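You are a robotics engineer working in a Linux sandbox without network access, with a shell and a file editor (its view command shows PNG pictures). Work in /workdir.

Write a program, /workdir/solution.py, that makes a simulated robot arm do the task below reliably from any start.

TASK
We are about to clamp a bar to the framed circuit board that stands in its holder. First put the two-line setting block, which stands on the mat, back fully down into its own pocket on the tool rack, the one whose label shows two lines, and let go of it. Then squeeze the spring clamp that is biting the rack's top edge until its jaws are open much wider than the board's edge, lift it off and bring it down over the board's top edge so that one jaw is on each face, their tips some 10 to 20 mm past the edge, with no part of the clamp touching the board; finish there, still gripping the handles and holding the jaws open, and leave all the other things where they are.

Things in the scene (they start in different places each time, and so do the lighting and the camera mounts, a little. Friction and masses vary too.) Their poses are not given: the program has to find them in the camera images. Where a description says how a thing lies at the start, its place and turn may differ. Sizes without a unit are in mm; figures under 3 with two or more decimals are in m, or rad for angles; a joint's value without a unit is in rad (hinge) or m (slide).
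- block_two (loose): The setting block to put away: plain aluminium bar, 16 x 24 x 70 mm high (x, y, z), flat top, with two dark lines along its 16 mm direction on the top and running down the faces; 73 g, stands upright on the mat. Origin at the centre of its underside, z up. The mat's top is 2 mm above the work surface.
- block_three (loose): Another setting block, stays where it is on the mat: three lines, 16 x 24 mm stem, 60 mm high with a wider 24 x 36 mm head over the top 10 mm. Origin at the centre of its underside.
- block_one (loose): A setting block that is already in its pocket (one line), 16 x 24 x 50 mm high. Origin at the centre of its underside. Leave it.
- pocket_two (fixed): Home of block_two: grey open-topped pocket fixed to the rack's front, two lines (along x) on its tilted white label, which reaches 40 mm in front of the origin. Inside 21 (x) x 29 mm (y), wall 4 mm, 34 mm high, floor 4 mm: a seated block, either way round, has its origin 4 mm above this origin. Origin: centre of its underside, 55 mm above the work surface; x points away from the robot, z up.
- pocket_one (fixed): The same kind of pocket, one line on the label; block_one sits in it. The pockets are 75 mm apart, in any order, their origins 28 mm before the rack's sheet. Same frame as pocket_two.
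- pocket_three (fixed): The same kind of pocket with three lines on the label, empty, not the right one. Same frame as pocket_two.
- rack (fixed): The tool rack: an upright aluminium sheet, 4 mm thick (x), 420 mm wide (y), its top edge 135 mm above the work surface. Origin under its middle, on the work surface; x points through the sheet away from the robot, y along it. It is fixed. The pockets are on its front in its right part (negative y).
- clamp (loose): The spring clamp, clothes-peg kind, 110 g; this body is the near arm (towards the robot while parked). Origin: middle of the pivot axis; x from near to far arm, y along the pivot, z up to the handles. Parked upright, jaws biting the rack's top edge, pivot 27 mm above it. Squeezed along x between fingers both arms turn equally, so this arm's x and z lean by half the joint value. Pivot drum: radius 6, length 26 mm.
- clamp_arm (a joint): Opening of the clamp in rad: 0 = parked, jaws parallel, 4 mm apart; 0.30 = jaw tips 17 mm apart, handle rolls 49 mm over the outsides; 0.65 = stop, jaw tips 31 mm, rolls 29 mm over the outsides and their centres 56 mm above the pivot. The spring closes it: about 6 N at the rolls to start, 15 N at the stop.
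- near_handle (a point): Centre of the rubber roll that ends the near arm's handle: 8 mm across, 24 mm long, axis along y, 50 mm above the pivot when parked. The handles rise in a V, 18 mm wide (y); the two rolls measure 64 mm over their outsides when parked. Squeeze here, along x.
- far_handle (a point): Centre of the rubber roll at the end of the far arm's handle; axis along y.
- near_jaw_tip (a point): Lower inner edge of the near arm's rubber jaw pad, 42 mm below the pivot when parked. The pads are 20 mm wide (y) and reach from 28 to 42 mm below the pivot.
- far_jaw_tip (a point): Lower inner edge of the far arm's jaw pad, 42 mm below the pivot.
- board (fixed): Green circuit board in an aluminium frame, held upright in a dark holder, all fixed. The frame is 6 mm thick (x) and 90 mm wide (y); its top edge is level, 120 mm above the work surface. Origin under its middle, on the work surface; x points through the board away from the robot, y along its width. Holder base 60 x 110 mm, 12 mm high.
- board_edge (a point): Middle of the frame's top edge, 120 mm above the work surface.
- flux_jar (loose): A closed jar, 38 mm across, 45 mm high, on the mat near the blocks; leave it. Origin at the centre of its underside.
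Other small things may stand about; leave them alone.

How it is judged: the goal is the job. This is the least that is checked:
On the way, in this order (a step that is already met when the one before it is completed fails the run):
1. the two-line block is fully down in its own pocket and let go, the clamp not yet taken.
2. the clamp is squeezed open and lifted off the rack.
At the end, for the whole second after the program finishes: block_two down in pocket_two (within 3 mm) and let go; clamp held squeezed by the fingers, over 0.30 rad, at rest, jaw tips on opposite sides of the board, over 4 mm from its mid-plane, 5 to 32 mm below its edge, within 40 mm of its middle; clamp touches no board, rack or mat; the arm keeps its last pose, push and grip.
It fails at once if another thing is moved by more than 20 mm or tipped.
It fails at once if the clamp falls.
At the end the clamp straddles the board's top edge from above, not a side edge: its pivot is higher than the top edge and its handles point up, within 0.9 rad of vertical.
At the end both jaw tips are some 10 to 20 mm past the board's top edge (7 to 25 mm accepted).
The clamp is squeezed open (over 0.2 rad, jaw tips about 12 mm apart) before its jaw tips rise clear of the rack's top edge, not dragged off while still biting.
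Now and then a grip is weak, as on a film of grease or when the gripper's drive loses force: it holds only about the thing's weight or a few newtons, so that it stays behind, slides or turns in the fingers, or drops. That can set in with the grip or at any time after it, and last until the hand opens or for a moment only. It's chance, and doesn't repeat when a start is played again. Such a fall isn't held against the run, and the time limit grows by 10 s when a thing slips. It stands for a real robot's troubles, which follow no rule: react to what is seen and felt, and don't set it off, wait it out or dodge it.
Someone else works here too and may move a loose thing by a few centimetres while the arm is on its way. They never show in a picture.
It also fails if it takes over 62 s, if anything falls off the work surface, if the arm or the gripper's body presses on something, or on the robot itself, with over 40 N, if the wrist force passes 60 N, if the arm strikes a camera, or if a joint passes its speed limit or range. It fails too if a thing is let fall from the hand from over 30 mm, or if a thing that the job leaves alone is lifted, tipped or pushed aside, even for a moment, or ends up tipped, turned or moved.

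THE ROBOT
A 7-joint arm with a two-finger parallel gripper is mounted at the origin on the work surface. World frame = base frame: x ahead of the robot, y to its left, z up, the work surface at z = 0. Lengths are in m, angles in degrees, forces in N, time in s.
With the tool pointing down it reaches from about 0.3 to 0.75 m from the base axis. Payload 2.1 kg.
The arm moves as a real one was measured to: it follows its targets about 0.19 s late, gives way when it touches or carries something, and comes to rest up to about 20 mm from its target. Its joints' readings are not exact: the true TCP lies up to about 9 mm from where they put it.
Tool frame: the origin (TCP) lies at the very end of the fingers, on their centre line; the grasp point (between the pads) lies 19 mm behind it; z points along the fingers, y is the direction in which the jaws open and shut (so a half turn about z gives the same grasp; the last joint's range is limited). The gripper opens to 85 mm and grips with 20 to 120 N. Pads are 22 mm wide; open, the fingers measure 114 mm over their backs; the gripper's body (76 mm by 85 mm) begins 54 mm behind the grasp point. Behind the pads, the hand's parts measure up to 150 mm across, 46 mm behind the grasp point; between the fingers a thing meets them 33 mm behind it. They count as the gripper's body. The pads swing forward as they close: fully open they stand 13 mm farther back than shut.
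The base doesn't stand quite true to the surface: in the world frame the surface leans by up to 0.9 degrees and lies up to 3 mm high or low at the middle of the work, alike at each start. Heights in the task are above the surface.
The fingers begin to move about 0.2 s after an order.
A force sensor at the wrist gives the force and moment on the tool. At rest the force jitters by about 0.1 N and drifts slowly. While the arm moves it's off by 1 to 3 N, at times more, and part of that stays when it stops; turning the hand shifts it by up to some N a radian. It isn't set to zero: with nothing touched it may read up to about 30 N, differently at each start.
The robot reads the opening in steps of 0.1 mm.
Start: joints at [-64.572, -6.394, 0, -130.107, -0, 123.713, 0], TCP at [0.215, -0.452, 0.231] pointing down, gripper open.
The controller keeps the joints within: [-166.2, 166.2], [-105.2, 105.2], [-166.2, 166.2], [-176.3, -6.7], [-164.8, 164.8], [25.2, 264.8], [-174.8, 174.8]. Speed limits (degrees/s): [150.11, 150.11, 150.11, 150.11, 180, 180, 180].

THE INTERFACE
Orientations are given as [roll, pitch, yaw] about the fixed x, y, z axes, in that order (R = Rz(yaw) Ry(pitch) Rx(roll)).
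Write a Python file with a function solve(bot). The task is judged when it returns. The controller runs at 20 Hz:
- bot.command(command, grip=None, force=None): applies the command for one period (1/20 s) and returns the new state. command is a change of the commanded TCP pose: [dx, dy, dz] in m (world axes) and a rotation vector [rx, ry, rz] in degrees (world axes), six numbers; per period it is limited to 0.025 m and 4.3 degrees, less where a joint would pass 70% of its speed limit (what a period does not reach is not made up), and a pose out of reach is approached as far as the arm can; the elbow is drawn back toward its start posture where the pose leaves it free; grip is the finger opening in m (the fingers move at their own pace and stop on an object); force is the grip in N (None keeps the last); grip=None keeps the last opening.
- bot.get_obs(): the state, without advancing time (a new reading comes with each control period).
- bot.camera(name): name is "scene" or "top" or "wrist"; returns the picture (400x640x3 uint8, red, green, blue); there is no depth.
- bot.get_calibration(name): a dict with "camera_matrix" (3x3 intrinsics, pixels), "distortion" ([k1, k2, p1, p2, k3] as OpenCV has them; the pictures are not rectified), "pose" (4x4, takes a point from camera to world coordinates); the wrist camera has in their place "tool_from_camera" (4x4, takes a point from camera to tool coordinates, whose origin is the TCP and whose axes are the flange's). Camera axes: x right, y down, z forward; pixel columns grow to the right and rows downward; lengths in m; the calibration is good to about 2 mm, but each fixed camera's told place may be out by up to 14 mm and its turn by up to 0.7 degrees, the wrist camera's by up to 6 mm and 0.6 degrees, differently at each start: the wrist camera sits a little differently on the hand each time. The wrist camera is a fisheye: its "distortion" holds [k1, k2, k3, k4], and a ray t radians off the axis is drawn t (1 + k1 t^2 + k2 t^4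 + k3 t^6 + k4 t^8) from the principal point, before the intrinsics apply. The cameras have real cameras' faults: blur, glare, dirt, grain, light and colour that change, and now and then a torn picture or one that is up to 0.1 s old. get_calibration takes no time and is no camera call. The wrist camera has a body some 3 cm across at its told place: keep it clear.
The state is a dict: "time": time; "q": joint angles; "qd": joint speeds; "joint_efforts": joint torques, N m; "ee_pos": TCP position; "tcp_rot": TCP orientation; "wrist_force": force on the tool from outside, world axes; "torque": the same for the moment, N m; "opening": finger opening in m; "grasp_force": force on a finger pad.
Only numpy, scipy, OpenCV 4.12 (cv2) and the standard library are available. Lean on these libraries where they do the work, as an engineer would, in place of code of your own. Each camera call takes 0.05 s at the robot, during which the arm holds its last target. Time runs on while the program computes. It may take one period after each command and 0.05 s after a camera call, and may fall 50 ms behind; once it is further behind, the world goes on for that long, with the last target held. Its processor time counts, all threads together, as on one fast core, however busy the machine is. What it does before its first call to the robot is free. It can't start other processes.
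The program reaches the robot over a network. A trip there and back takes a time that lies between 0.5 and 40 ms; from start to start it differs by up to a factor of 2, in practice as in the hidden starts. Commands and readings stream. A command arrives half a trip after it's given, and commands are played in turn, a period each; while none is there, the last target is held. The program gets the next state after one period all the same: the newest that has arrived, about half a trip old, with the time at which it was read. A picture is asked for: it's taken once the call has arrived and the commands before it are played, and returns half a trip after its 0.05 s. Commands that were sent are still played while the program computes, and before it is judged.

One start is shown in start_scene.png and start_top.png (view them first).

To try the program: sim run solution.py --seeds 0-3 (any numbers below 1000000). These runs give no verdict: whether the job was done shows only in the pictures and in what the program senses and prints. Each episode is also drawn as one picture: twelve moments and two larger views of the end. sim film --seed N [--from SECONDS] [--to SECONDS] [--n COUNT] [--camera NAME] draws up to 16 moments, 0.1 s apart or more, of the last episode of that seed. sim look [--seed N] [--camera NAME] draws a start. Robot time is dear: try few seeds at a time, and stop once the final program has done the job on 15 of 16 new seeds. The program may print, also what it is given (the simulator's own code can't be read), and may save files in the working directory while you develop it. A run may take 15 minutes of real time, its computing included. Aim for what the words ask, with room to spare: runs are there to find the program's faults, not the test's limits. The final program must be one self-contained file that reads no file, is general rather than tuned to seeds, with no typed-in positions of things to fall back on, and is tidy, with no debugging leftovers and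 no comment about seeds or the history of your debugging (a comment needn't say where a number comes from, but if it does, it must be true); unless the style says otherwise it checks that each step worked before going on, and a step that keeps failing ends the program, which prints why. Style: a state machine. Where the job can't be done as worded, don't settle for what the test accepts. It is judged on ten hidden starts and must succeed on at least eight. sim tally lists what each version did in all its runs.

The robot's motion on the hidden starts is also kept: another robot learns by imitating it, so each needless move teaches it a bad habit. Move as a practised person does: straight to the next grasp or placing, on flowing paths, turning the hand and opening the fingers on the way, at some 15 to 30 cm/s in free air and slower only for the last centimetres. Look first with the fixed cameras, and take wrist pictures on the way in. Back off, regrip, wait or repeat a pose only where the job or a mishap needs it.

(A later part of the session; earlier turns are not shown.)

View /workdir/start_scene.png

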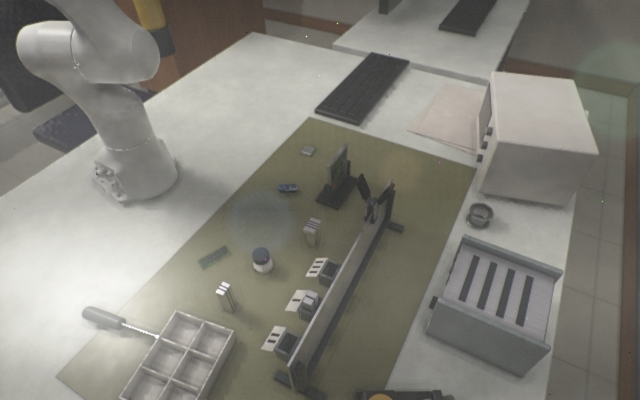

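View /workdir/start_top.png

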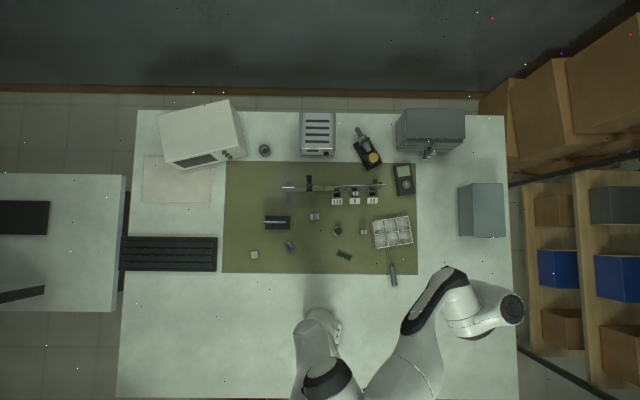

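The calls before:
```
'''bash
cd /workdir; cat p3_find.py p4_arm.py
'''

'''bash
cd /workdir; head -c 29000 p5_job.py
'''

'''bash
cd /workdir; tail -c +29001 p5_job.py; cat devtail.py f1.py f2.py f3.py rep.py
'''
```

```text

# ---------------------------------------------------------------- finding things

RACK_ROUGH, RACK, POCKET_ROW = rack_shape(11), rack_shape(6), rack_shape(4, sheet=False)
BLOCK_ROUGH, BLOCK = block_shape(6), block_shape(3)
OTHER_BLOCK = block_shape(6, lines=(-6.5, 0, 6.5), head=(12, 18), height=60)
BOARD_ROUGH, BOARD = board_shape(10), board_shape(4)
CLAMP_ROUGH, CLAMP = clamp_shape(7), clamp_shape(3)
TWO_LINES, MIDDLE_LINE = label_shape((-6, 6)), label_shape((0,))


def turned(T, degrees):
    return [T @ pose(yaw=a * DEG) for a in degrees]


def joint_sweep(views, shape, poses, half, step, level):
    return sum(view.sweep(shape, poses, half, step, level) for view in views) / len(views)


def nearby(view, shape, poses, half, level, step=2 * MM):
    """The best of these poses, shifted by up to half."""
    return peaks_of(view.sweep(shape, poses, np.broadcast_to(half, 2), step, level), poses, step, 1)[0].pose


def find_rack(views):
    """Find the rack within the arm's reach, and bring the fixed cameras to agree on its pose."""
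    poses, step = turned(pose((0.55, 0, 0)), range(-21, 22, 3)), 5 * MM
    scores = [view.sweep(RACK_ROUGH, poses, (0.2, 0.25), step, 0.085) for view in views]
    lenient = sum(np.array([cv2.dilate(layer, np.ones((13, 13))) for layer in s]) for s in scores)
    found = []
    for view, own in zip(views, scores):
        starts = peaks_of(own + 0.5 * lenient, poses, step, 3)
        fits = [view.fit(RACK, start.pose, (0.01, 0.01, 0.005, 0.005, 0.005, 0.05), (3, 2, 1.5)) for start in starts]
        found.append(max(fits, key=lambda match: match.score))
    pockets = [apply(match.pose, POCKETS[1][:3, 3]) for match in found]
    yaw = np.mean([yaw_of(match.pose) for match in found])
    rack = pose(np.mean(pockets, 0), yaw) @ inverse(POCKETS[1])
    rack[2, 3] = 0
    for view, match in zip(views, found):
        view.pose = rack @ inverse(match.pose) @ view.pose
        view.eye = view.pose[:3, 3]
    return Match(rack, min(match.score for match in found) if np.ptp(pockets, axis=0).max() < 0.06 else 0.0)


def two_line_evidence(view, rack):
    """For each pocket, how much more its label looks like two lines than like one or three."""
    return np.array([view.score(TWO_LINES, rack @ p) - view.score(MIDDLE_LINE, rack @ p) for p in POCKETS])


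def by_pockets(rack, T):
    x, y, _ = apply(inverse(rack), T[:3, 3])
    return x > -72 * MM and abs(y + 90 * MM) < 105 * MM


def find_block(views, rack, centre, half, step, degrees=range(-90, 90, 15), tries=2):
    """The two-line block standing near centre. A place that suits the three-line block better is passed over."""
    poses = turned(centre, degrees)
    scores = joint_sweep(views, BLOCK_ROUGH, poses, half, step, centre[2, 3] + BLOCK_HEIGHT)
    slack = (0.005, 0.005, 0.003, 0.01, 0.01, 0.15)

    def fitted(shape, T):
        fits = [view.fit(shape, T, slack, (2.5, 1.5, 1.5), pivot=(0, 0, BLOCK_HEIGHT)) for view in views]
        return Match(fits[0].pose, np.mean([match.score for match in fits]))

    found = [fitted(BLOCK, start.pose) for start in peaks_of(scores, poses, step, tries, 15 * MM)
             if not by_pockets(rack, start.pose)]
    for match in sorted(found, key=lambda match: -match.score):
        rivals = [match.pose @ pose((0, y * MM, 10 * MM)) for y in (-3.25, 3.25)]
        if match.score > max(fitted(OTHER_BLOCK, T).score for T in rivals):
            return match
    return Match(centre, 0.0)


def find_other_block(views, centre, half, step):
    poses = turned(centre, range(-90, 90, 20))
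    return peaks_of(joint_sweep(views, OTHER_BLOCK, poses, half, step, 0.062), poses, step, 1)[0]


def find_board(views, rack):
    poses, step = turned(pose((0.5, 0, 0)), range(-32, 33, 4)), 5 * MM
    scores = joint_sweep(views, BOARD_ROUGH, poses, (0.22, 0.42), step, 0.06)
    found = peaks_of(scores, poses, step, 6, 40 * MM)
    clear = [m for m in found if (np.abs(apply(inverse(rack), m.pose[:3, 3])[:2]) > (0.04, 0.23)).any()]
    return clear[0] if clear else Match(poses[0], 0.0)


def find_clamp(views, rack, low=-0.2, high=0.2, step=3 * MM):
    """The clamp parked somewhere on the rack's edge."""
    poses = [rack @ pose((0, y, PIVOT_PARKED)) for y in np.arange(low, high, step)]
    scores = [np.mean([view.score(CLAMP_ROUGH, T) for view in views]) for T in poses]
    return Match(poses[np.argmax(scores)], max(scores))


# ---------------------------------------------------------------- the arm

PERIOD, LAG = 0.05, 0.19
FAST, BRISK, SLOW = 0.28, 0.16, 0.05
ACCELERATION = 0.7
TURN_RATE, TURN_ACCELERATION = 62 * DEG, 220 * DEG
HAND_DOWN = pose(roll=np.pi)


# The arm's links (a, d, alpha), and the stiffness and friction that were fitted to its recorded motion.
LINKS = [pose((a, 0, 0), roll=alpha * DEG) @ pose((0, 0, d)) for a, d, alpha in (
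    (0, 0.333, 0), (0, 0, -90), (0, 0.316, 90), (0.0825, 0, 90), (-0.0825, 0.384, -90), (0, 0, 90), (0.088, 0.107, 90))]
JOINT_STIFFNESS = np.diag([40.0, 30, 50, 25, 35, 25, 10])
FLANGE_STIFFNESS = np.diag([400.0, 400, 400, 15, 15, 15])
JOINT_FRICTION = np.array([0.8, 1.1, 0.55, 0.95, 0.68, 0.76, 0.44])
ELBOW_RETURN = 0.74
UNBALANCED_WEIGHT = 3.5
PICTURE_AGE = 0.045


def jacobians(joints, tcp):
    """How the flange and the TCP move with the joints."""
    T, frames = np.eye(4), []
    for link, angle in zip(LINKS, joints):
        T = moved(T @ link, np.r_[0, 0, 0, (T @ link)[:3, 2] * angle])
        frames.append(T)
    axes, origins = np.array(frames)[:, :3, 2], np.array(frames)[:, :3, 3]
    return [np.vstack([np.cross(axes, point - origins).T, axes.T]) for point in (origins[-1], tcp)]


def limited(vector, length):
    return vector * min(1.0, length / (np.linalg.norm(vector) + 1e-12))


def pose_at(history, time):
    """Interpolate in a list of (time, pose)."""
    place = np.interp(time, [t for t, _ in history], np.arange(len(history)))
    before, after = history[int(place)][1], history[int(np.ceil(place))][1]
    return moved(before, difference(after, before) * (place % 1))


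class Arm:
    """Leads the hand along smooth paths, and trims its commands by what the arm falls short."""

    def __init__(self, bot):
        self.bot = bot
        self.track = deque(maxlen=8)
        self.order, self.grip_force, self.last_firm = {}, 0.0, 0.0
        self.read(bot.get_obs())
        self.lead = self.tool.copy()
        self.commanded = self.tool.copy()
        self.velocity, self.surge = np.zeros(6), np.zeros(3)
        self.trim, self.learnt, self.lean = np.zeros(6), np.zeros(6), np.zeros(7)
        self.trail = deque([(self.time, self.lead)], 12)
        self.looked = self.time
        self.lens = bot.get_calibration("wrist")
        self.mount = np.asarray(self.lens["tool_from_camera"])

    def read(self, state):
        roll, pitch, yaw = np.radians(state["tcp_rot"])
        self.tool = pose(state["ee_pos"], yaw, pitch, roll)
        self.time, self.opening = state["time"], state["opening"]
        self.joints = np.radians(state["q"])
        self.force = np.array(state["wrist_force"])
        self.squeeze = state["grasp_force"]
        if self.squeeze >= 0.5 * self.grip_force:
            self.last_firm = self.time
        self.track.append((self.time, self.tool))

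    @property
    def speed(self):
        return distance(self.tool, pose_at(self.track, self.time - 0.1)) / 0.1

    def fingers(self, opening, force=None):
        self.order = {"grip": opening, "force": force}
        self.grip_force = force or self.grip_force

    @property
    def grip_is_weak(self):
        """The pads have pressed too little for more than a moment."""
        return self.time > self.last_firm + 0.18

    def step(self, goal=None, speed=FAST, beyond=0.0, trimming=True):
        """One period toward goal, braking for a stop that lies beyond further on."""
        gap = np.zeros(6) if goal is None else difference(goal, self.lead)
        length, angle = np.linalg.norm(gap[:3]), np.linalg.norm(gap[3:])
        rate = min(TURN_RATE, np.sqrt(TURN_ACCELERATION * angle), 8 * angle)
        speed = min(speed, np.sqrt(ACCELERATION * (length + beyond)), 5 * (length + beyond))
        change = np.r_[unit(gap[:3]) * speed, unit(gap[3:]) * rate] - self.velocity
        change = np.r_[limited(change[:3], ACCELERATION * PERIOD), limited(change[3:], TURN_ACCELERATION * PERIOD)]
        self.velocity += change
        self.surge += 0.6 * (change[:3] / PERIOD - self.surge)
        self.lead = moved(self.lead, self.velocity * PERIOD)

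        if trimming:
            self.update_trim()
        change = difference(moved(self.lead, self.trim), self.commanded)
        change = np.r_[limited(change[:3], 24 * MM), limited(change[3:], 4.2 * DEG)]
        self.commanded = moved(self.commanded, change)
        self.read(self.bot.command(np.r_[change[:3], change[3:] / DEG], **self.order))
        self.order = {}
        self.trail.append((self.time, self.lead))

    def shortfall(self):
        """From the hand to where it ought to be by now."""
        return difference(pose_at(self.trail, self.time - LAG), self.tool)

    def update_trim(self):
        """Lean on each joint with most of its friction, the way it ought to turn; learn the rest."""
        shortfall = self.shortfall()
        flange, tcp = jacobians(self.joints, self.tool[:3, 3])
        solver = np.linalg.pinv(tcp)
        elbow = -ELBOW_RETURN * self.joints[2] * (np.eye(7) - solver @ tcp)[2]
        wanted = solver @ shortfall + 0.3 * (solver @ self.velocity + elbow)
        self.lean += 0.8 * (np.tanh(wanted / (0.12 * DEG)) - self.lean)
        torque = 0.8 * JOINT_FRICTION * self.lean + UNBALANCED_WEIGHT * flange[2]
        give = tcp @ np.linalg.solve(JOINT_STIFFNESS + flange.T @ FLANGE_STIFFNESS @ flange, torque)
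        pace = np.linalg.norm(self.velocity[:3]) / 0.1 + np.linalg.norm(self.velocity[3:]) / 0.5
        shortfall /= 1 + pace ** 2
        learnt = self.learnt + 2.2 * PERIOD * shortfall
        self.learnt = np.r_[limited(learnt[:3], 15 * MM), limited(learnt[3:], 3 * DEG)]
        self.trim = give + self.learnt + 0.35 * shortfall + np.r_[0.006 * self.surge, 0, 0, 0]

    def travel(self, route, speed=FAST, corner=25 * MM):
        """Follow the poses that route() gives, rounding the corners. Yields after each period,
        so that the caller can watch, change the route or break off."""
        leg = 0
        while True:
            poses = route()
            while leg < len(poses) - 1 and distance(poses[leg], self.lead) < corner:
                leg += 1
            beyond = sum(distance(a, b) for a, b in zip(poses[leg:], poses[leg + 1:]))
            self.step(poses[leg], speed, min(beyond, 2 * corner))
            yield
            if leg == len(poses) - 1 and self.near(poses[leg], 2 * MM, 1 * DEG, self.lead):
                return

    def go(self, *poses, **options):
        for _ in self.travel(lambda: poses, **options):
            pass

    def near(self, goal, length, angle, T=None):
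        gap = difference(goal, self.tool if T is None else T)
        return np.linalg.norm(gap[:3]) < length and np.linalg.norm(gap[3:]) < angle

    def settle(self, goal, length, angle=1.5 * DEG, patience=1.0):
        """Wait until the hand itself is at goal."""
        deadline = self.time + patience
        while (self.speed > 0.02 or not self.near(goal, length, angle)) and self.time < deadline:
            self.step(goal, BRISK)

    def stop(self):
        """Break off the move, and hold the hand at the height where it is."""
        self.velocity[:] = self.surge[:] = 0
        self.lead = at_height(self.lead, self.tool[2, 3])
        self.trail = deque([(self.time, self.lead)], 12)

    def lower(self, goal, speed, limit=9.0, watch=lambda: True):
        """Go down to goal(), as long as watch() allows; tells whether the hand was held up on the way.
        It is, if it is pushed back by limit while it falls behind, or by 9 N."""
        resting, learnt, arrived = self.force[2], self.learnt, None
        while (arrived is None or self.time < arrived + 0.2) and watch():
            self.step(goal(), speed)
            push, behind = self.force[2] - resting, -self.shortfall()[2]
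            if push > 9 or (push > limit and behind > 2.5 * MM):
                self.learnt = learnt
                self.stop()
                self.step()
                return True
            if arrived is None and self.near(goal(), 2 * MM, 1 * DEG, self.lead):
                arrived = self.time
        return False

    def work_fingers(self, opening, force=None, goal=None):
        """Order the fingers, and wait until they have stopped. The hand finishes its way to goal meanwhile."""
        self.fingers(opening, force)
        start, readings = self.time, deque(maxlen=3)
        while self.time < start + 0.4 or (np.ptp(readings) > 0.3 * MM and self.time < start + 2):
            self.step(goal, trimming=goal is not None)
            readings.append(self.opening)

    @property
    def look_due(self):
        return self.time > self.looked + 0.28

    def tool_in(self, view):
        """Where the tool was when this wrist picture was taken."""
        return view.pose @ inverse(self.mount)

    def look(self):
        """A wrist picture, placed in the world."""
        picture = self.bot.camera("wrist")
        self.read(self.bot.get_obs())
        tool = pose_at(self.track, self.time - PICTURE_AGE)
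        self.looked = self.time
        return View(picture, self.lens, tool @ self.mount, placed(hand_solids(self.opening), tool))
```

```text

# ---------------------------------------------------------------- the job

CLAMP_GRIP = pose((0, 0, 50 * MM - 19 * MM - pad_setback(64 * MM)), -np.pi / 2) @ HAND_DOWN
BLOCK_OPENING, FULL_OPENING = 43 * MM, 85 * MM
BLOCK_PINCH = 0, 0, BLOCK_HEIGHT - 11 * MM
BLOCK_HOVER = 38 * MM
Style = namedtuple("Style", "twist lean")
STYLES = [Style(0, lean) for lean in (0, 12, 22)] + [
    Style(twist, lean) for lean in (0, 15) for twist in (30, -30, 45, -45, 60, -60)]
HAND_POINTS = hand_points(BLOCK_OPENING)
CLAMP_BULK = [(pose((0, 0, 20 * MM)), np.array([36, 22, 38]) * MM)]
RACK_BULK = rack_bulk()
BLOCK_FORCE, CLAMP_FORCE = 60, 40
CLAMP_OPEN = clamp_shape(3, 0.66)
JAW_REACH = 39 * MM
JAW_DEPTH = 15 * MM
SQUEEZE_DROP = 14.5 * MM
INSERTION_OFFSETS = np.array([0, 2, -2, 3.5]) * MM
BOARD_LOOKOUT = 32 * MM, -55 * MM


def note(*a): pass


class Stuck(Exception):
    """A step keeps failing."""


def block_grip(block, style, back=0.0):
    """The tool pose for gripping the block, drawn back along the fingers by back. Untwisted, the
    pads take its width; twisted, its corners. The hand leans toward its camera."""
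    pinch = block @ pose(BLOCK_PINCH, style.twist * DEG, -style.lean * DEG)
    return pinch @ pose((0, 0, back - 12 * MM)) @ HAND_DOWN


class Held:
    """A thing between the pads, where it can only slide along them and turn about the closing axis.

    One camera can hardly tell a shift across the pads from one along them. If the depth of the grip
    is known, the first picture therefore measures only the former, and later ones only the latter."""

    def __init__(self, shape, in_tool, pinch, closing_axis, depth_known=False):
        self.shape, self.pinch, self.closing_axis = shape, np.array(pinch), closing_axis
        self.depth_known, self.measured = depth_known, False
        at = apply(in_tool, pinch) * (1, 0, 1)
        lean = np.arctan2(-in_tool[0, 2], -in_tool[2, 2])
        quarter = np.round(yaw_of(in_tool) / (np.pi / 2)) * np.pi / 2
        self.gripped = pose(at, pitch=lean) @ pose(yaw=quarter, roll=np.pi) @ pose(-self.pinch)
        self.prior = self.pose = self.gripped

    def displaced(self, across, along, turn):
        at = apply(self.pose, self.pinch)
        return pose(at + (across * MM, 0, along * MM), pitch=turn * DEG) @ pose(-at) @ self.pose

    def update(self, view, tool):
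        """Measure its pose in the hand; tells whether it was seen there."""
        def fitted(start, prior, across, along):
            slack = np.array([across, across, along, 0.03, 0.03, 0.005])
            slack[self.closing_axis], slack[4 - self.closing_axis] = 0.001, 0.005
            return view.fit(self.shape, tool @ start, slack, (3, 2, 1.5), self.pinch, tool @ prior)

        def best(starts):
            return max((self.displaced(*start) for start in starts), key=lambda T: view.score(self.shape, tool @ T))

        slack = (0.004, 0.003) if not self.depth_known else (0.0001, 0.004) if self.measured else (0.004, 0.0002)
        match = fitted(best((across, 0, 0) for across in (0, -1.5, 1.5)), self.prior, *slack)
        start = best((0, along, turn) for along in (-8, -4, 4, 8, 12, 17) for turn in (-12, 0, 12))
        rival = fitted(start, start, 0.002, 0.004)
        slipped = rival.score > match.score + 0.1
        if slipped:
            match = rival
        note('inhand', Match(inverse(tool) @ match.pose, match.score), view, self.shape, match.pose, round(rival.score, 2))
        if match.score < 0.28:
            return False
        self.pose = inverse(tool) @ match.pose
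        if slipped or (self.depth_known and not self.measured):
            self.prior = self.pose
        self.measured = True
        return True

    @property
    def slid(self):
        return np.linalg.norm(apply(self.pose, self.pinch) - apply(self.gripped, self.pinch))

    @property
    def turned(self):
        return np.linalg.norm(difference(self.pose, self.gripped)[3:])

    def tool_for(self, T):
        """The tool pose that puts the thing at pose T."""
        return T @ inverse(self.pose)


class Job:
    """The state machine: each state is a method that returns the next state."""

    def __init__(self, bot):
        self.bot, self.arm = bot, Arm(bot)
        self.visits = {}
        self.rack = self.block = self.other_block = self.board = self.clamp = self.held = None
        self.style, self.blocked = STYLES[0], []
        self.labels = np.zeros(3)
        self.rim_landings = 0

    def run(self):
        state = self.survey
        while state:
            name = state.__name__
            self.visits[name] = self.visits.get(name, 0) + 1
            if self.visits[name] > 8:
                raise Stuck(f"'{name}' keeps failing")
            print(f"{self.arm.time:5.1f} s  {name}")
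            state = state()

    @property
    def pocket(self):
        return self.rack @ POCKETS[self.labels.argmax()]

    # ------------------------------------------------------------ looking

    def fixed_view(self, name):
        a, b, c = (self.bot.camera(name) for _ in range(3))
        median = np.maximum(np.minimum(a, b), np.minimum(np.maximum(a, b), c))
        lens = self.bot.get_calibration(name)
        return View(median, lens, np.asarray(lens["pose"]))

    def calibrate_mount(self):
        arm = self.arm
        told = np.asarray(arm.lens["tool_from_camera"])
        view, pads = View(self.bot.camera("wrist"), arm.lens, told), pads_shape(arm.opening)
        poses, step = [pose((0, 0, z * MM)) for z in range(-9, 7, 3)], 0.8 * MM
        start = peaks_of(view.sweep(pads, poses, (0.016, 0.012), step, -0.013), poses, step, 1)[0]
        match = view.fit(pads, start.pose, [0.01] * 3 + [0.005] * 3, pivot=told[:3, 3], prior=np.eye(4))
        arm.mount = inverse(match.pose) @ told
        note('mount', match)
        return match.score > 0.5

    def look_holding(self):
        """A wrist picture with the held thing measured in it, and whether that was seen."""
        view = self.arm.look()
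        tool = self.arm.tool_in(view)
        hand = view.blockers
        view.blockers = hand + placed(RACK.solids, self.rack)
        seen = self.held.update(view, tool)
        view.blockers = hand + placed(self.held.shape.solids, tool @ self.held.pose)
        return view, seen

    def see_rack(self, view, half, shape):
        start = nearby(view, RACK_ROUGH, turned(self.rack, (0,)), half, 0.085)
        match = view.fit(shape, start, [0.01] * 3 + [0.02] * 3, pivot=(-0.04, -0.09, 0.085))
        note('rack', match, view, shape)
        if match.score < 0.5 or len(view.visible(shape, match.pose).points) < 0.2 * len(shape.points):
            return False
        correction = match.pose @ inverse(self.rack)
        self.rack, self.board, self.clamp, self.other_block = (
            correction @ T for T in (self.rack, self.board, self.clamp, self.other_block))
        self.labels += two_line_evidence(view, self.rack)
        return True

    def on_mat(self, T):
        """T, stood upright on the mat."""
        x, y, _ = apply(inverse(self.rack), T[:3, 3])
        return self.rack @ pose((x, y, MAT), yaw_of(T) - yaw_of(self.rack))

    def see_block(self, half, least):
        view = self.arm.look()
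        if apply(inverse(self.rack), self.block[:3, 3])[0] > -0.13 and self.arm.speed < 0.15:
            self.see_rack(view, 0.03, RACK)
        match = find_block([view], self.rack, self.on_mat(self.block), (half, half), 2.5 * MM)
        note('block', match, view, BLOCK)
        if match.score > least:
            self.set_block(match.pose)
        return match.score > least

    def see_clamp(self, poses, half, slack=(0.005, 0.005, 0.005, 0.03, 0.02, 0.02)):
        view = self.arm.look()
        view.blockers += placed(RACK.solids, self.rack)
        match = view.fit(CLAMP, nearby(view, CLAMP_ROUGH, poses, half, 0.2), slack, pivot=(0, 0, 0.04))
        note('clamp', match, view, CLAMP)
        if match.score > 0.42:
            self.clamp = match.pose
        return match.score > 0.42

    def see_board(self, view, half):
        start = nearby(view, BOARD_ROUGH, turned(self.board, (-4, 0, 4)), half, 0.06)
        match = view.fit(BOARD, start, [0.01] * 3 + [0.01, 0.01, 0.05], (5, 4, 3, 2, 1.5), pivot=(0, 0, BOARD_TOP))
        note('board', match, view, BOARD, 'top', apply(match.pose, (0, 0, BOARD_TOP)) * 1e3)
        if match.score > 0.5:
            self.board = match.pose
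        return match.score > 0.5

    # ------------------------------------------------------------ states: the block

    def survey(self):
        if not self.calibrate_mount():
            return self.survey
        views = [self.fixed_view("scene"), self.fixed_view("top")]
        rack = find_rack(views)
        self.rack = rack.pose
        self.labels = sum(two_line_evidence(view, self.rack) for view in views)
        clamp = find_clamp(views, self.rack)
        for view in views:
            view.blockers = placed(RACK.solids, self.rack)
        before_rack = self.rack @ pose((-0.17, 0, MAT)), (0.1, 0.3), 3 * MM
        block = find_block(views, self.rack, *before_rack, tries=10)
        self.other_block = find_other_block(views, *before_rack).pose
        board = find_board(views, self.rack)
        self.board, self.clamp = board.pose, clamp.pose
        self.set_block(block.pose)
        note('survey', rack, block, board, clamp, self.labels)
        if rack.score < 0.4 or min(block.score, board.score, clamp.score) < 0.15:
            return self.survey
        return self.reach_block

    def set_block(self, T):
        """Note the block's pose, the way round that faces the rack, and choose a grip that has room."""
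        self.block = T if T[:3, 0] @ self.rack[:3, 0] > 0 else T @ pose(yaw=np.pi)
        if self.style in self.blocked or self.room_for(self.block, self.style) < 3 * MM:
            best = -np.inf
            for style in (style for style in STYLES if style not in self.blocked):
                room = self.room_for(self.block, style)
                if room > best:
                    self.style, best = style, room
                if best > 6 * MM:
                    break
        note('room', self.style, self.room_for(self.block, self.style) * 1e3)

    def room_for(self, block, style):
        """How near the hand would come to other things on its way down to this grip."""
        things = (placed(RACK_BULK, self.rack) + placed(CLAMP_BULK, self.clamp)
                  + placed(BOARD.solids, self.board) + placed(OTHER_BLOCK.solids, self.other_block))
        points = [apply(block_grip(block, style, back * MM), HAND_POINTS) for back in (0, 20)]
        return clearance(np.vstack(points), things)

    def past_clamp(self, T):
        """T, drawn back from the rack if the hand would otherwise pass close to the parked clamp."""
        x, y, _ = apply(inverse(self.clamp), T[:3, 3])
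        return shifted(T, self.rack[:3, 0] * min(0, -0.12 - x)) if y > -0.11 else T

    def reach_block(self):
        arm = self.arm
        arm.fingers(BLOCK_OPENING)
        far = distance(arm.tool, self.block) > 0.15

        def route():
            high, hover = (block_grip(self.block, self.style, back) for back in (80 * MM, BLOCK_HOVER))
            return [self.past_clamp(high), hover] if far else [hover]

        between_fingers = BLOCK_HEIGHT + self.block[2, 3] - arm.lead[2, 3]
        if between_fingers > 0:
            arm.go(arm.lead @ pose((0, 0, -between_fingers - 15 * MM)))
        for _ in arm.travel(route, corner=35 * MM):
            if arm.look_due and distance(arm.tool, self.block) < 0.25:
                self.see_block(0.06, 0.4)
        arm.settle(route()[-1], 4 * MM, 3 * DEG)
        if not (self.see_block(0.05, 0.5) or self.see_block(0.09, 0.45)):
            return self.search_block
        if not arm.near(route()[-1], 7 * MM, 7 * DEG):
            return self.reach_block
        return self.grip_block

    def search_block(self):
        """The block is not where it was thought to be: look over the mat and the pocket."""
        arm = self.arm
        arm.fingers(BLOCK_OPENING)
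        y = np.mean([apply(inverse(self.rack), T[:3, 3])[1] for T in (arm.tool, self.block)])
        lookout = self.rack @ pose((-0.06, y, 0.24)) @ HAND_DOWN
        arm.go(at_height(arm.lead, lookout[2, 3]), lookout, corner=50 * MM)
        arm.settle(lookout, 8 * MM, 3 * DEG)
        view = arm.look()
        self.fixed_view('scene')
        self.see_rack(view, 0.03, RACK)
        if self.block_is_seated(view):
            return self.reach_clamp
        match = find_block([view], self.rack, self.rack @ pose((-0.17, y, MAT)), (0.12, 0.26), 3 * MM, tries=6)
        if match.score > 0.45:
            self.set_block(match.pose)
            return self.reach_block
        raise Stuck("the block is nowhere to be seen standing")

    def grip_block(self):
        arm = self.arm
        grip = block_grip(self.block, self.style)
        if arm.lower(lambda: grip, 0.11, 5):
            print("         the hand has met something")
            self.blocked.append(self.style)
            return self.reach_block
        arm.work_fingers(0, BLOCK_FORCE, grip)
        if self.style.twist:
            return self.shift_block
        self.held = Held(BLOCK, inverse(arm.tool) @ self.block, BLOCK_PINCH, closing_axis=1)
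        note('held0', self.held.pose, arm.opening, arm.squeeze)
        if not self.holds_block() or arm.grip_is_weak:
            arm.work_fingers(BLOCK_OPENING)
            return self.reach_block
        return self.carry_block

    def shift_block(self):
        """There was no room for the proper grip: stand the block, held by its corners, farther off."""
        arm = self.arm
        grip = block_grip(self.block, self.style)
        shifts = [apply(pose(yaw=yaw_of(self.rack) + a * DEG), (-35 * MM, 0, 0)) for a in (0, 40, -40, 80, -80)]
        shift = max(shifts, key=lambda s: min(self.room_for(shifted(self.block, s), STYLES[0]), 12 * MM))
        arm.go(raised(grip, 6 * MM), raised(shifted(grip, shift), 6 * MM), speed=BRISK, corner=4 * MM)
        arm.lower(lambda: raised(shifted(grip, shift), -3 * MM), SLOW, 2.5)
        arm.work_fingers(BLOCK_OPENING)
        self.style, self.blocked = STYLES[0], []
        self.set_block(shifted(self.block, shift))
        return self.reach_block

    def holds_block(self):
        return abs(self.arm.opening - 24 * MM) < 3 * MM

    def after_losing_block(self):
        print("         the block has left the fingers")
        still_there = np.linalg.norm((self.arm.tool - self.block)[:2, 3]) < 25 * MM
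        return self.reach_block if still_there else self.search_block

    def over_pocket(self, height, ahead=0.0):
        return self.held.tool_for(self.pocket @ pose((ahead, 0, height)))

    def over_block_place(self):
        return self.past_clamp(self.block @ pose((-95 * MM * np.tan(self.style.lean * DEG), 0, 95 * MM)))

    def carry_block(self):
        arm, held = self.arm, self.held
        lift = self.over_block_place()
        side = apply(inverse(self.pocket), lift[:3, 3])[1]

        def route():
            front = self.pocket @ pose((-55 * MM, 0.25 * side, POCKET_RIM + 35 * MM))
            return [held.tool_for(lift), held.tool_for(front), self.over_pocket(POCKET_RIM + 30 * MM)]

        for _ in arm.travel(route):
            if not self.holds_block():
                return self.after_losing_block()
            if arm.look_due:
                view, _ = self.look_holding()
                if distance(arm.tool, self.pocket) < 0.17:
                    self.see_rack(view, 0.035, RACK)
            to_pocket = distance(arm.lead, route()[-1])
            mat_is_nearer = distance(arm.tool, raised(self.block, 50 * MM)) < to_pocket + 0.03
            if held.turned > 15 * DEG or (mat_is_nearer and (arm.grip_is_weak or held.slid > 12 * MM)):
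                return self.set_block_down
            if to_pocket < 8 * MM:
                break
        return self.insert_block

    def set_block_down(self):
        """Stand the block where it came from, to take it afresh."""
        arm, held = self.arm, self.held
        print("         the grip on the block is not sound")
        arm.stop()
        offset = (arm.tool @ held.pose - self.block)[:3, 3]
        way = [self.over_block_place()] if np.linalg.norm(offset[:2]) > 40 * MM else []
        way.append(raised(self.block, np.clip(offset[2], 0, 14 * MM)))
        for _ in arm.travel(lambda: [held.tool_for(T) for T in way], BRISK):
            if not self.holds_block():
                return self.after_losing_block()
            if arm.look_due:
                self.look_holding()
        arm.lower(lambda: held.tool_for(raised(self.block, -5 * MM)), SLOW, 2.5, self.holds_block)
        if not self.holds_block():
            return self.after_losing_block()
        arm.work_fingers(BLOCK_OPENING)
        return self.reach_block

    def insert_block(self):
        """Come down slowly, still measuring, and go on into the pocket once the block is in line."""
        arm, held = self.arm, self.held
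        ahead = INSERTION_OFFSETS[self.rim_landings]
        deadline, seen = arm.time + 3, False

        def sinking_to(lowest):
            lead_height = (inverse(self.pocket) @ arm.lead @ held.pose)[2, 3]
            return self.over_pocket(max(lead_height - 9 * MM, lowest), ahead)

        while True:
            x, y, height = (inverse(self.pocket) @ arm.tool @ held.pose)[:3, 3]
            miss = np.hypot(x - ahead, y)
            if seen and height < POCKET_RIM + 18 * MM and (miss < 1.2 * MM or arm.time > deadline):
                break
            if arm.time > deadline + 1:
                raise Stuck("the block and its pocket cannot be seen together")
            arm.step(sinking_to(POCKET_RIM + 6 * MM), BRISK)
            if not self.holds_block():
                return self.after_losing_block()
            if arm.look_due:
                view, seen = self.look_holding()
                seen &= self.see_rack(view, 0.015, POCKET_ROW)
            if held.turned > 15 * DEG:
                arm.go(raised(arm.lead, 25 * MM))
                return self.set_block_down
        note('pre', inverse(self.pocket) @ arm.tool @ held.pose)
        touched = arm.lower(lambda: sinking_to(POCKET_FLOOR - 9 * MM), SLOW, 2.5, self.holds_block)
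        if not self.holds_block():
            return self.after_losing_block()
        self.look_holding()
        height = (inverse(self.pocket) @ arm.tool @ held.pose)[2, 3]
        note('end', inverse(self.pocket) @ arm.tool @ held.pose, touched)
        if height > POCKET_FLOOR + 12 * MM:
            print("         the block has met the pocket's rim")
            self.rim_landings += 1
            if self.rim_landings == len(INSERTION_OFFSETS):
                raise Stuck("the block does not go into its pocket")
            arm.go(raised(arm.lead, POCKET_RIM + 22 * MM - height))
            return self.insert_block
        return self.release_block

    def block_is_seated(self, view):
        view.blockers += placed(RACK.solids, self.rack)
        seat = self.pocket @ pose((0, 0, POCKET_FLOOR))
        start = nearby(view, BLOCK_ROUGH, [seat], 4 * MM, 0.13, 1 * MM)
        match = view.fit(BLOCK, start, (0.002, 0.002, 0.002, 0.02, 0.02, 0.05), pivot=(0, 0, BLOCK_HEIGHT))
        note('seat', Match(inverse(seat) @ match.pose, match.score), view, BLOCK, match.pose)
        return match.score > 0.45 and distance(match.pose, seat) < 6 * MM

    def release_block(self):
        self.arm.work_fingers(BLOCK_OPENING)
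        seated = any(self.block_is_seated(self.arm.look()) for _ in range(2))
        return self.reach_clamp if seated else self.search_block

    # ------------------------------------------------------------ states: the clamp

    def reach_clamp(self):
        arm = self.arm
        far = distance(arm.tool, self.clamp) > 0.09
        out = at_height(arm.lead, max(arm.lead[2, 3], self.rack[2, 3] + RACK_TOP + 45 * MM))

        def route():
            grip = self.clamp @ CLAMP_GRIP
            before = shifted(raised(grip, 48 * MM), -0.06 * self.rack[:3, 1])
            return ([out, before, raised(grip, 48 * MM)] if far else []) + [raised(grip, 26 * MM)]

        for _ in arm.travel(route):
            if arm.tool[2, 3] > self.rack[2, 3] + RACK_TOP + 25 * MM:
                arm.fingers(FULL_OPENING)
            if arm.look_due and distance(arm.tool, self.clamp) < 0.13 and arm.speed < 0.2:
                self.see_clamp([self.clamp], (0.02, 0.05))
        arm.settle(route()[-1], 4 * MM, 3 * DEG)
        if not self.see_clamp([self.clamp], (0.02, 0.05)):
            return self.search_clamp
        if not arm.near(route()[-1], 7 * MM, 5 * DEG):
            return self.reach_clamp
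        return self.grip_clamp

    def search_clamp(self):
        """The clamp is not where it was thought to be: it may bite the rack or the board, lower down or leaning."""
        arm = self.arm
        arm.fingers(FULL_OPENING)
        edges = [(self.rack, RACK_TOP, 0.2), (self.board, BOARD_TOP, 0.04)]
        spots = [T @ pose((0, np.clip(apply(inverse(T), arm.tool[:3, 3])[1], -half, half), top + 27 * MM))
                 for T, top, half in edges]
        for spot in sorted(spots, key=lambda T: distance(T, arm.tool)):
            lookout = at_height(spot @ CLAMP_GRIP, self.rack[2, 3] + 0.25)
            arm.go(at_height(arm.lead, lookout[2, 3]), lookout)
            arm.settle(lookout, 8 * MM, 3 * DEG)
            poses = [spot @ pose((0, 0, (-35 - drop) * MM), roll=lean * DEG) @ pose((0, 0, 35 * MM))
                     for drop in (0, 7, 14, 21) for lean in range(-30, 31, 10)]
            if self.see_clamp(poses, (0.015, 0.09), (0.005, 0.005, 0.008, 0.1, 0.02, 0.02)):
                return self.reach_clamp
        raise Stuck("the clamp is neither on the rack nor on the board")

    def holds_clamp(self):
        return self.arm.opening > 20 * MM

    def clamp_is_slipping(self):
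        held = self.held
        return self.arm.opening > 42 * MM or self.arm.grip_is_weak or held.slid > 5 * MM or held.turned > 6 * DEG

    def grip_clamp(self):
        arm = self.arm
        grip = self.clamp @ CLAMP_GRIP
        if arm.lower(lambda: grip, 0.1):
            return self.reach_clamp
        arm.work_fingers(0, CLAMP_FORCE, grip)
        squeezed = self.clamp @ pose((0, 0, -SQUEEZE_DROP))
        self.held = Held(CLAMP_OPEN, inverse(arm.tool) @ squeezed, (0, 0, 0.056), closing_axis=0, depth_known=True)
        note('held0', self.held.pose, arm.opening, arm.squeeze)
        self.look_holding()
        if not self.holds_clamp() or self.clamp_is_slipping() or self.held.slid > 3.5 * MM:
            arm.work_fingers(FULL_OPENING)
            return self.reach_clamp
        return self.carry_clamp

    def over_board(self, height, along=0.0):
        """The tool pose that has the jaw tips at this height over the board's edge."""
        return self.held.tool_for(self.board @ pose((0, along, BOARD_TOP + JAW_REACH + height)))

    def carry_clamp(self):
        arm, held = self.arm, self.held
        lift = raised(self.clamp, 52 * MM)
        for _ in arm.travel(lambda: [held.tool_for(lift), self.over_board(*BOARD_LOOKOUT)], corner=20 * MM):
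            if not self.holds_clamp():
                return self.search_clamp
            if arm.look_due:
                view, _ = self.look_holding()
                if distance(arm.tool, self.over_board(*BOARD_LOOKOUT)) < 0.13:
                    self.see_board(view, 0.03)
            if self.clamp_is_slipping():
                return self.park_clamp
        return self.straddle_board

    def park_clamp(self):
        """Put the clamp back where it came from, to take it afresh."""
        arm, held = self.arm, self.held
        print("         the grip on the clamp is not sound")
        arm.stop()
        parked = raised(self.clamp, -SQUEEZE_DROP)
        over = raised(self.clamp, 32 * MM)
        at = arm.lead @ held.pose
        if np.linalg.norm((at - parked)[:2, 3]) > 6 * MM:
            way = at_height(at, max(over[2, 3], self.rack[2, 3] + PIVOT_PARKED + 32 * MM)), over
            for _ in arm.travel(lambda: [held.tool_for(T) for T in way], corner=12 * MM):
                if not self.holds_clamp():
                    return self.search_clamp
                if arm.look_due and arm.opening < 33 * MM:
                    self.look_holding()
            arm.settle(held.tool_for(over), 3 * MM, patience=0.5)
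        arm.lower(lambda: held.tool_for(parked), 0.1, 4, self.holds_clamp)
        if self.holds_clamp() and (arm.tool @ held.pose - parked)[2, 3] > 12 * MM:
            arm.go(held.tool_for(over))
            return self.park_clamp
        arm.work_fingers(FULL_OPENING)
        return self.reach_clamp

    def straddle_board(self):
        arm = self.arm
        arm.settle(self.over_board(*BOARD_LOOKOUT), 10 * MM, 3 * DEG)
        view, _ = self.look_holding()
        if not self.see_board(view, 0.015):
            return self.straddle_board
        for _ in arm.travel(lambda: [self.over_board(20 * MM), self.over_board(-JAW_DEPTH)], 0.12, 15 * MM):
            if not self.holds_clamp():
                return self.search_clamp
            if arm.look_due:
                self.look_holding()
            if self.clamp_is_slipping():
                return self.park_clamp
        return self.check_clamp

    def check_clamp(self):
        arm = self.arm
        arm.settle(self.over_board(-JAW_DEPTH), 1.5 * MM)
        view, _ = self.look_holding()
        note('rel', inverse(self.board) @ arm.tool @ self.held.pose, arm.force)
        if not self.holds_clamp():
            return self.search_clamp
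        if self.clamp_is_slipping():
            return self.park_clamp
        if not arm.near(self.over_board(-JAW_DEPTH), 2.5 * MM, 3 * DEG):
            return self.check_clamp
        return None


def solve(bot):
    try:
        Job(bot).run()
    except Stuck as reason:
        print(f"Stopped: {reason}")
```

```text

import pickle, hashlib, traceback
np.set_printoptions(precision=2,suppress=True,linewidth=200)
LOG=dict(obs=[],ims=[],notes=[],ticks=[])
def show(T): return np.r_[T[:3,3]*1000,Rotation.from_matrix(T[:3,:3]).as_euler('xyz',degrees=True)]
class Rec:
    def __init__(s,b): s.b=b
    def __getattr__(s,n): return getattr(s.b,n)
    def command(s,c,**k):
        o=s.b.command(c,**k);LOG['obs'].append(o);a=JOB[0].arm;LOG['ticks'].append((a.lead,a.trim.copy(),k));return o
    def camera(s,n):
        im=s.b.camera(n);LOG['ims'].append((n,s.b.get_obs(),im));return im
JOB=[]
def note(tag,*a):
    out=[];ov={}
    for x in a:
        if isinstance(x,Match): out+=[show(x.pose),round(x.score,2)];ov['T']=x.pose
        elif isinstance(x,View): ov.update(pose=x.pose,blockers=list(x.blockers),im=len(LOG['ims'])-1)
        elif isinstance(x,Shape): ov['rows']=x.__dict__
        elif isinstance(x,np.ndarray) and x.shape==(4,4):
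            if 'pose' in ov: ov['T']=x
            else: out.append(show(x))
        else: out.append(x)
    LOG['notes'].append((JOB[0].arm.time,tag,out,ov))
_print=print
def print(*a): _print(*a);LOG['notes'].append((JOB[0].arm.time,'#',list(a),{}))
_init=Job.__init__
def _i(s,b): JOB.append(s);_init(s,b)
Job.__init__=_i
_solve=solve
def solve(bot):
    LOG['cal']={n:bot.get_calibration(n) for n in('scene','top','wrist')}
    try: _solve(Rec(bot))
    except Exception: _print(traceback.format_exc())
    LOG['mount']=JOB[0].arm.mount
    name=hashlib.md5(LOG['cal']['scene']['pose'].tobytes()).hexdigest()[:6];_print('LOG',name)
    pickle.dump(LOG,open(f'd/log_{name}.pkl','wb'))

# fault injection: block left behind at lift-off; weak clamp grip in mid carry
_step=Arm.step;DONE=set()
def _s(a,*x,**k):
    j=JOB[0];v=j.visits
    if 'carry_block' in v and 'a' not in DONE: DONE.add('a');a.order={'grip':.03,'force':None}
    if 'carry_clamp' in v and 'b' not in DONE and distance(a.tool,j.board)<.27 and a.speed>.1 and np.linalg.norm((a.tool-j.clamp)[:2,3])>.06: DONE.add('b');a.grip_force=200
    _step(a,*x,**k)
Arm.step=_s

# fault injection: clamp left on the rack at lift-off, then let go on the board
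_step=Arm.step;DONE=set()
def _s(a,*x,**k):
    j=JOB[0];v=j.visits
    if 'carry_clamp' in v and 'a' not in DONE: DONE.add('a');a.order={'grip':.085,'force':None};j.holds_clamp=lambda:'search_clamp' in v and Job.holds_clamp(j)
    _step(a,*x,**k)
Arm.step=_s
_cc=Job.check_clamp
def check_clamp(j):
    if 'b' in DONE: return _cc(j)
    DONE.add('b');j.arm.go(raised(j.arm.lead,-.016),speed=.05);j.arm.work_fingers(.085);return j.search_clamp
Job.check_clamp=check_clamp

# fault injection: block dropped in mid-air
_step=Arm.step;DONE=set()
def _s(a,*x,**k):
    j=JOB[0];v=j.visits
    if 'carry_block' in v and 'a' not in DONE and a.tool[2,3]>.09: DONE.add('a');a.order={'grip':.03,'force':None}
    _step(a,*x,**k)
Arm.step=_s
from viz import *
import sys
L=pickle.load(open(f'd/run_{sys.argv[1]}.pkl','rb'));t0,t1=(float(sys.argv[2]),float(sys.argv[3])) if len(sys.argv)>3 else (0,99)
tags=sys.argv[4].split(',') if len(sys.argv)>4 else None
I=[]
for t,tag,out,ov in L['notes']:
    if not t0<=t<=t1 or (tags and tag not in tags): continue
    print(f'{t:.2f}',tag,*out)
    if 'rows' in ov:
        sh=Shape(1);sh.__dict__=ov['rows'];n,o,im=L['ims'][ov['im']]
        I.append(txt(overlay(im,View(im,L['cal'][n],ov['pose'],ov['blockers']),[(sh,ov['T'])],(330,280)),f'{t:.2f} {tag} {out[1]}'))
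if I: save('a.png',tile(I[:42],6))
```

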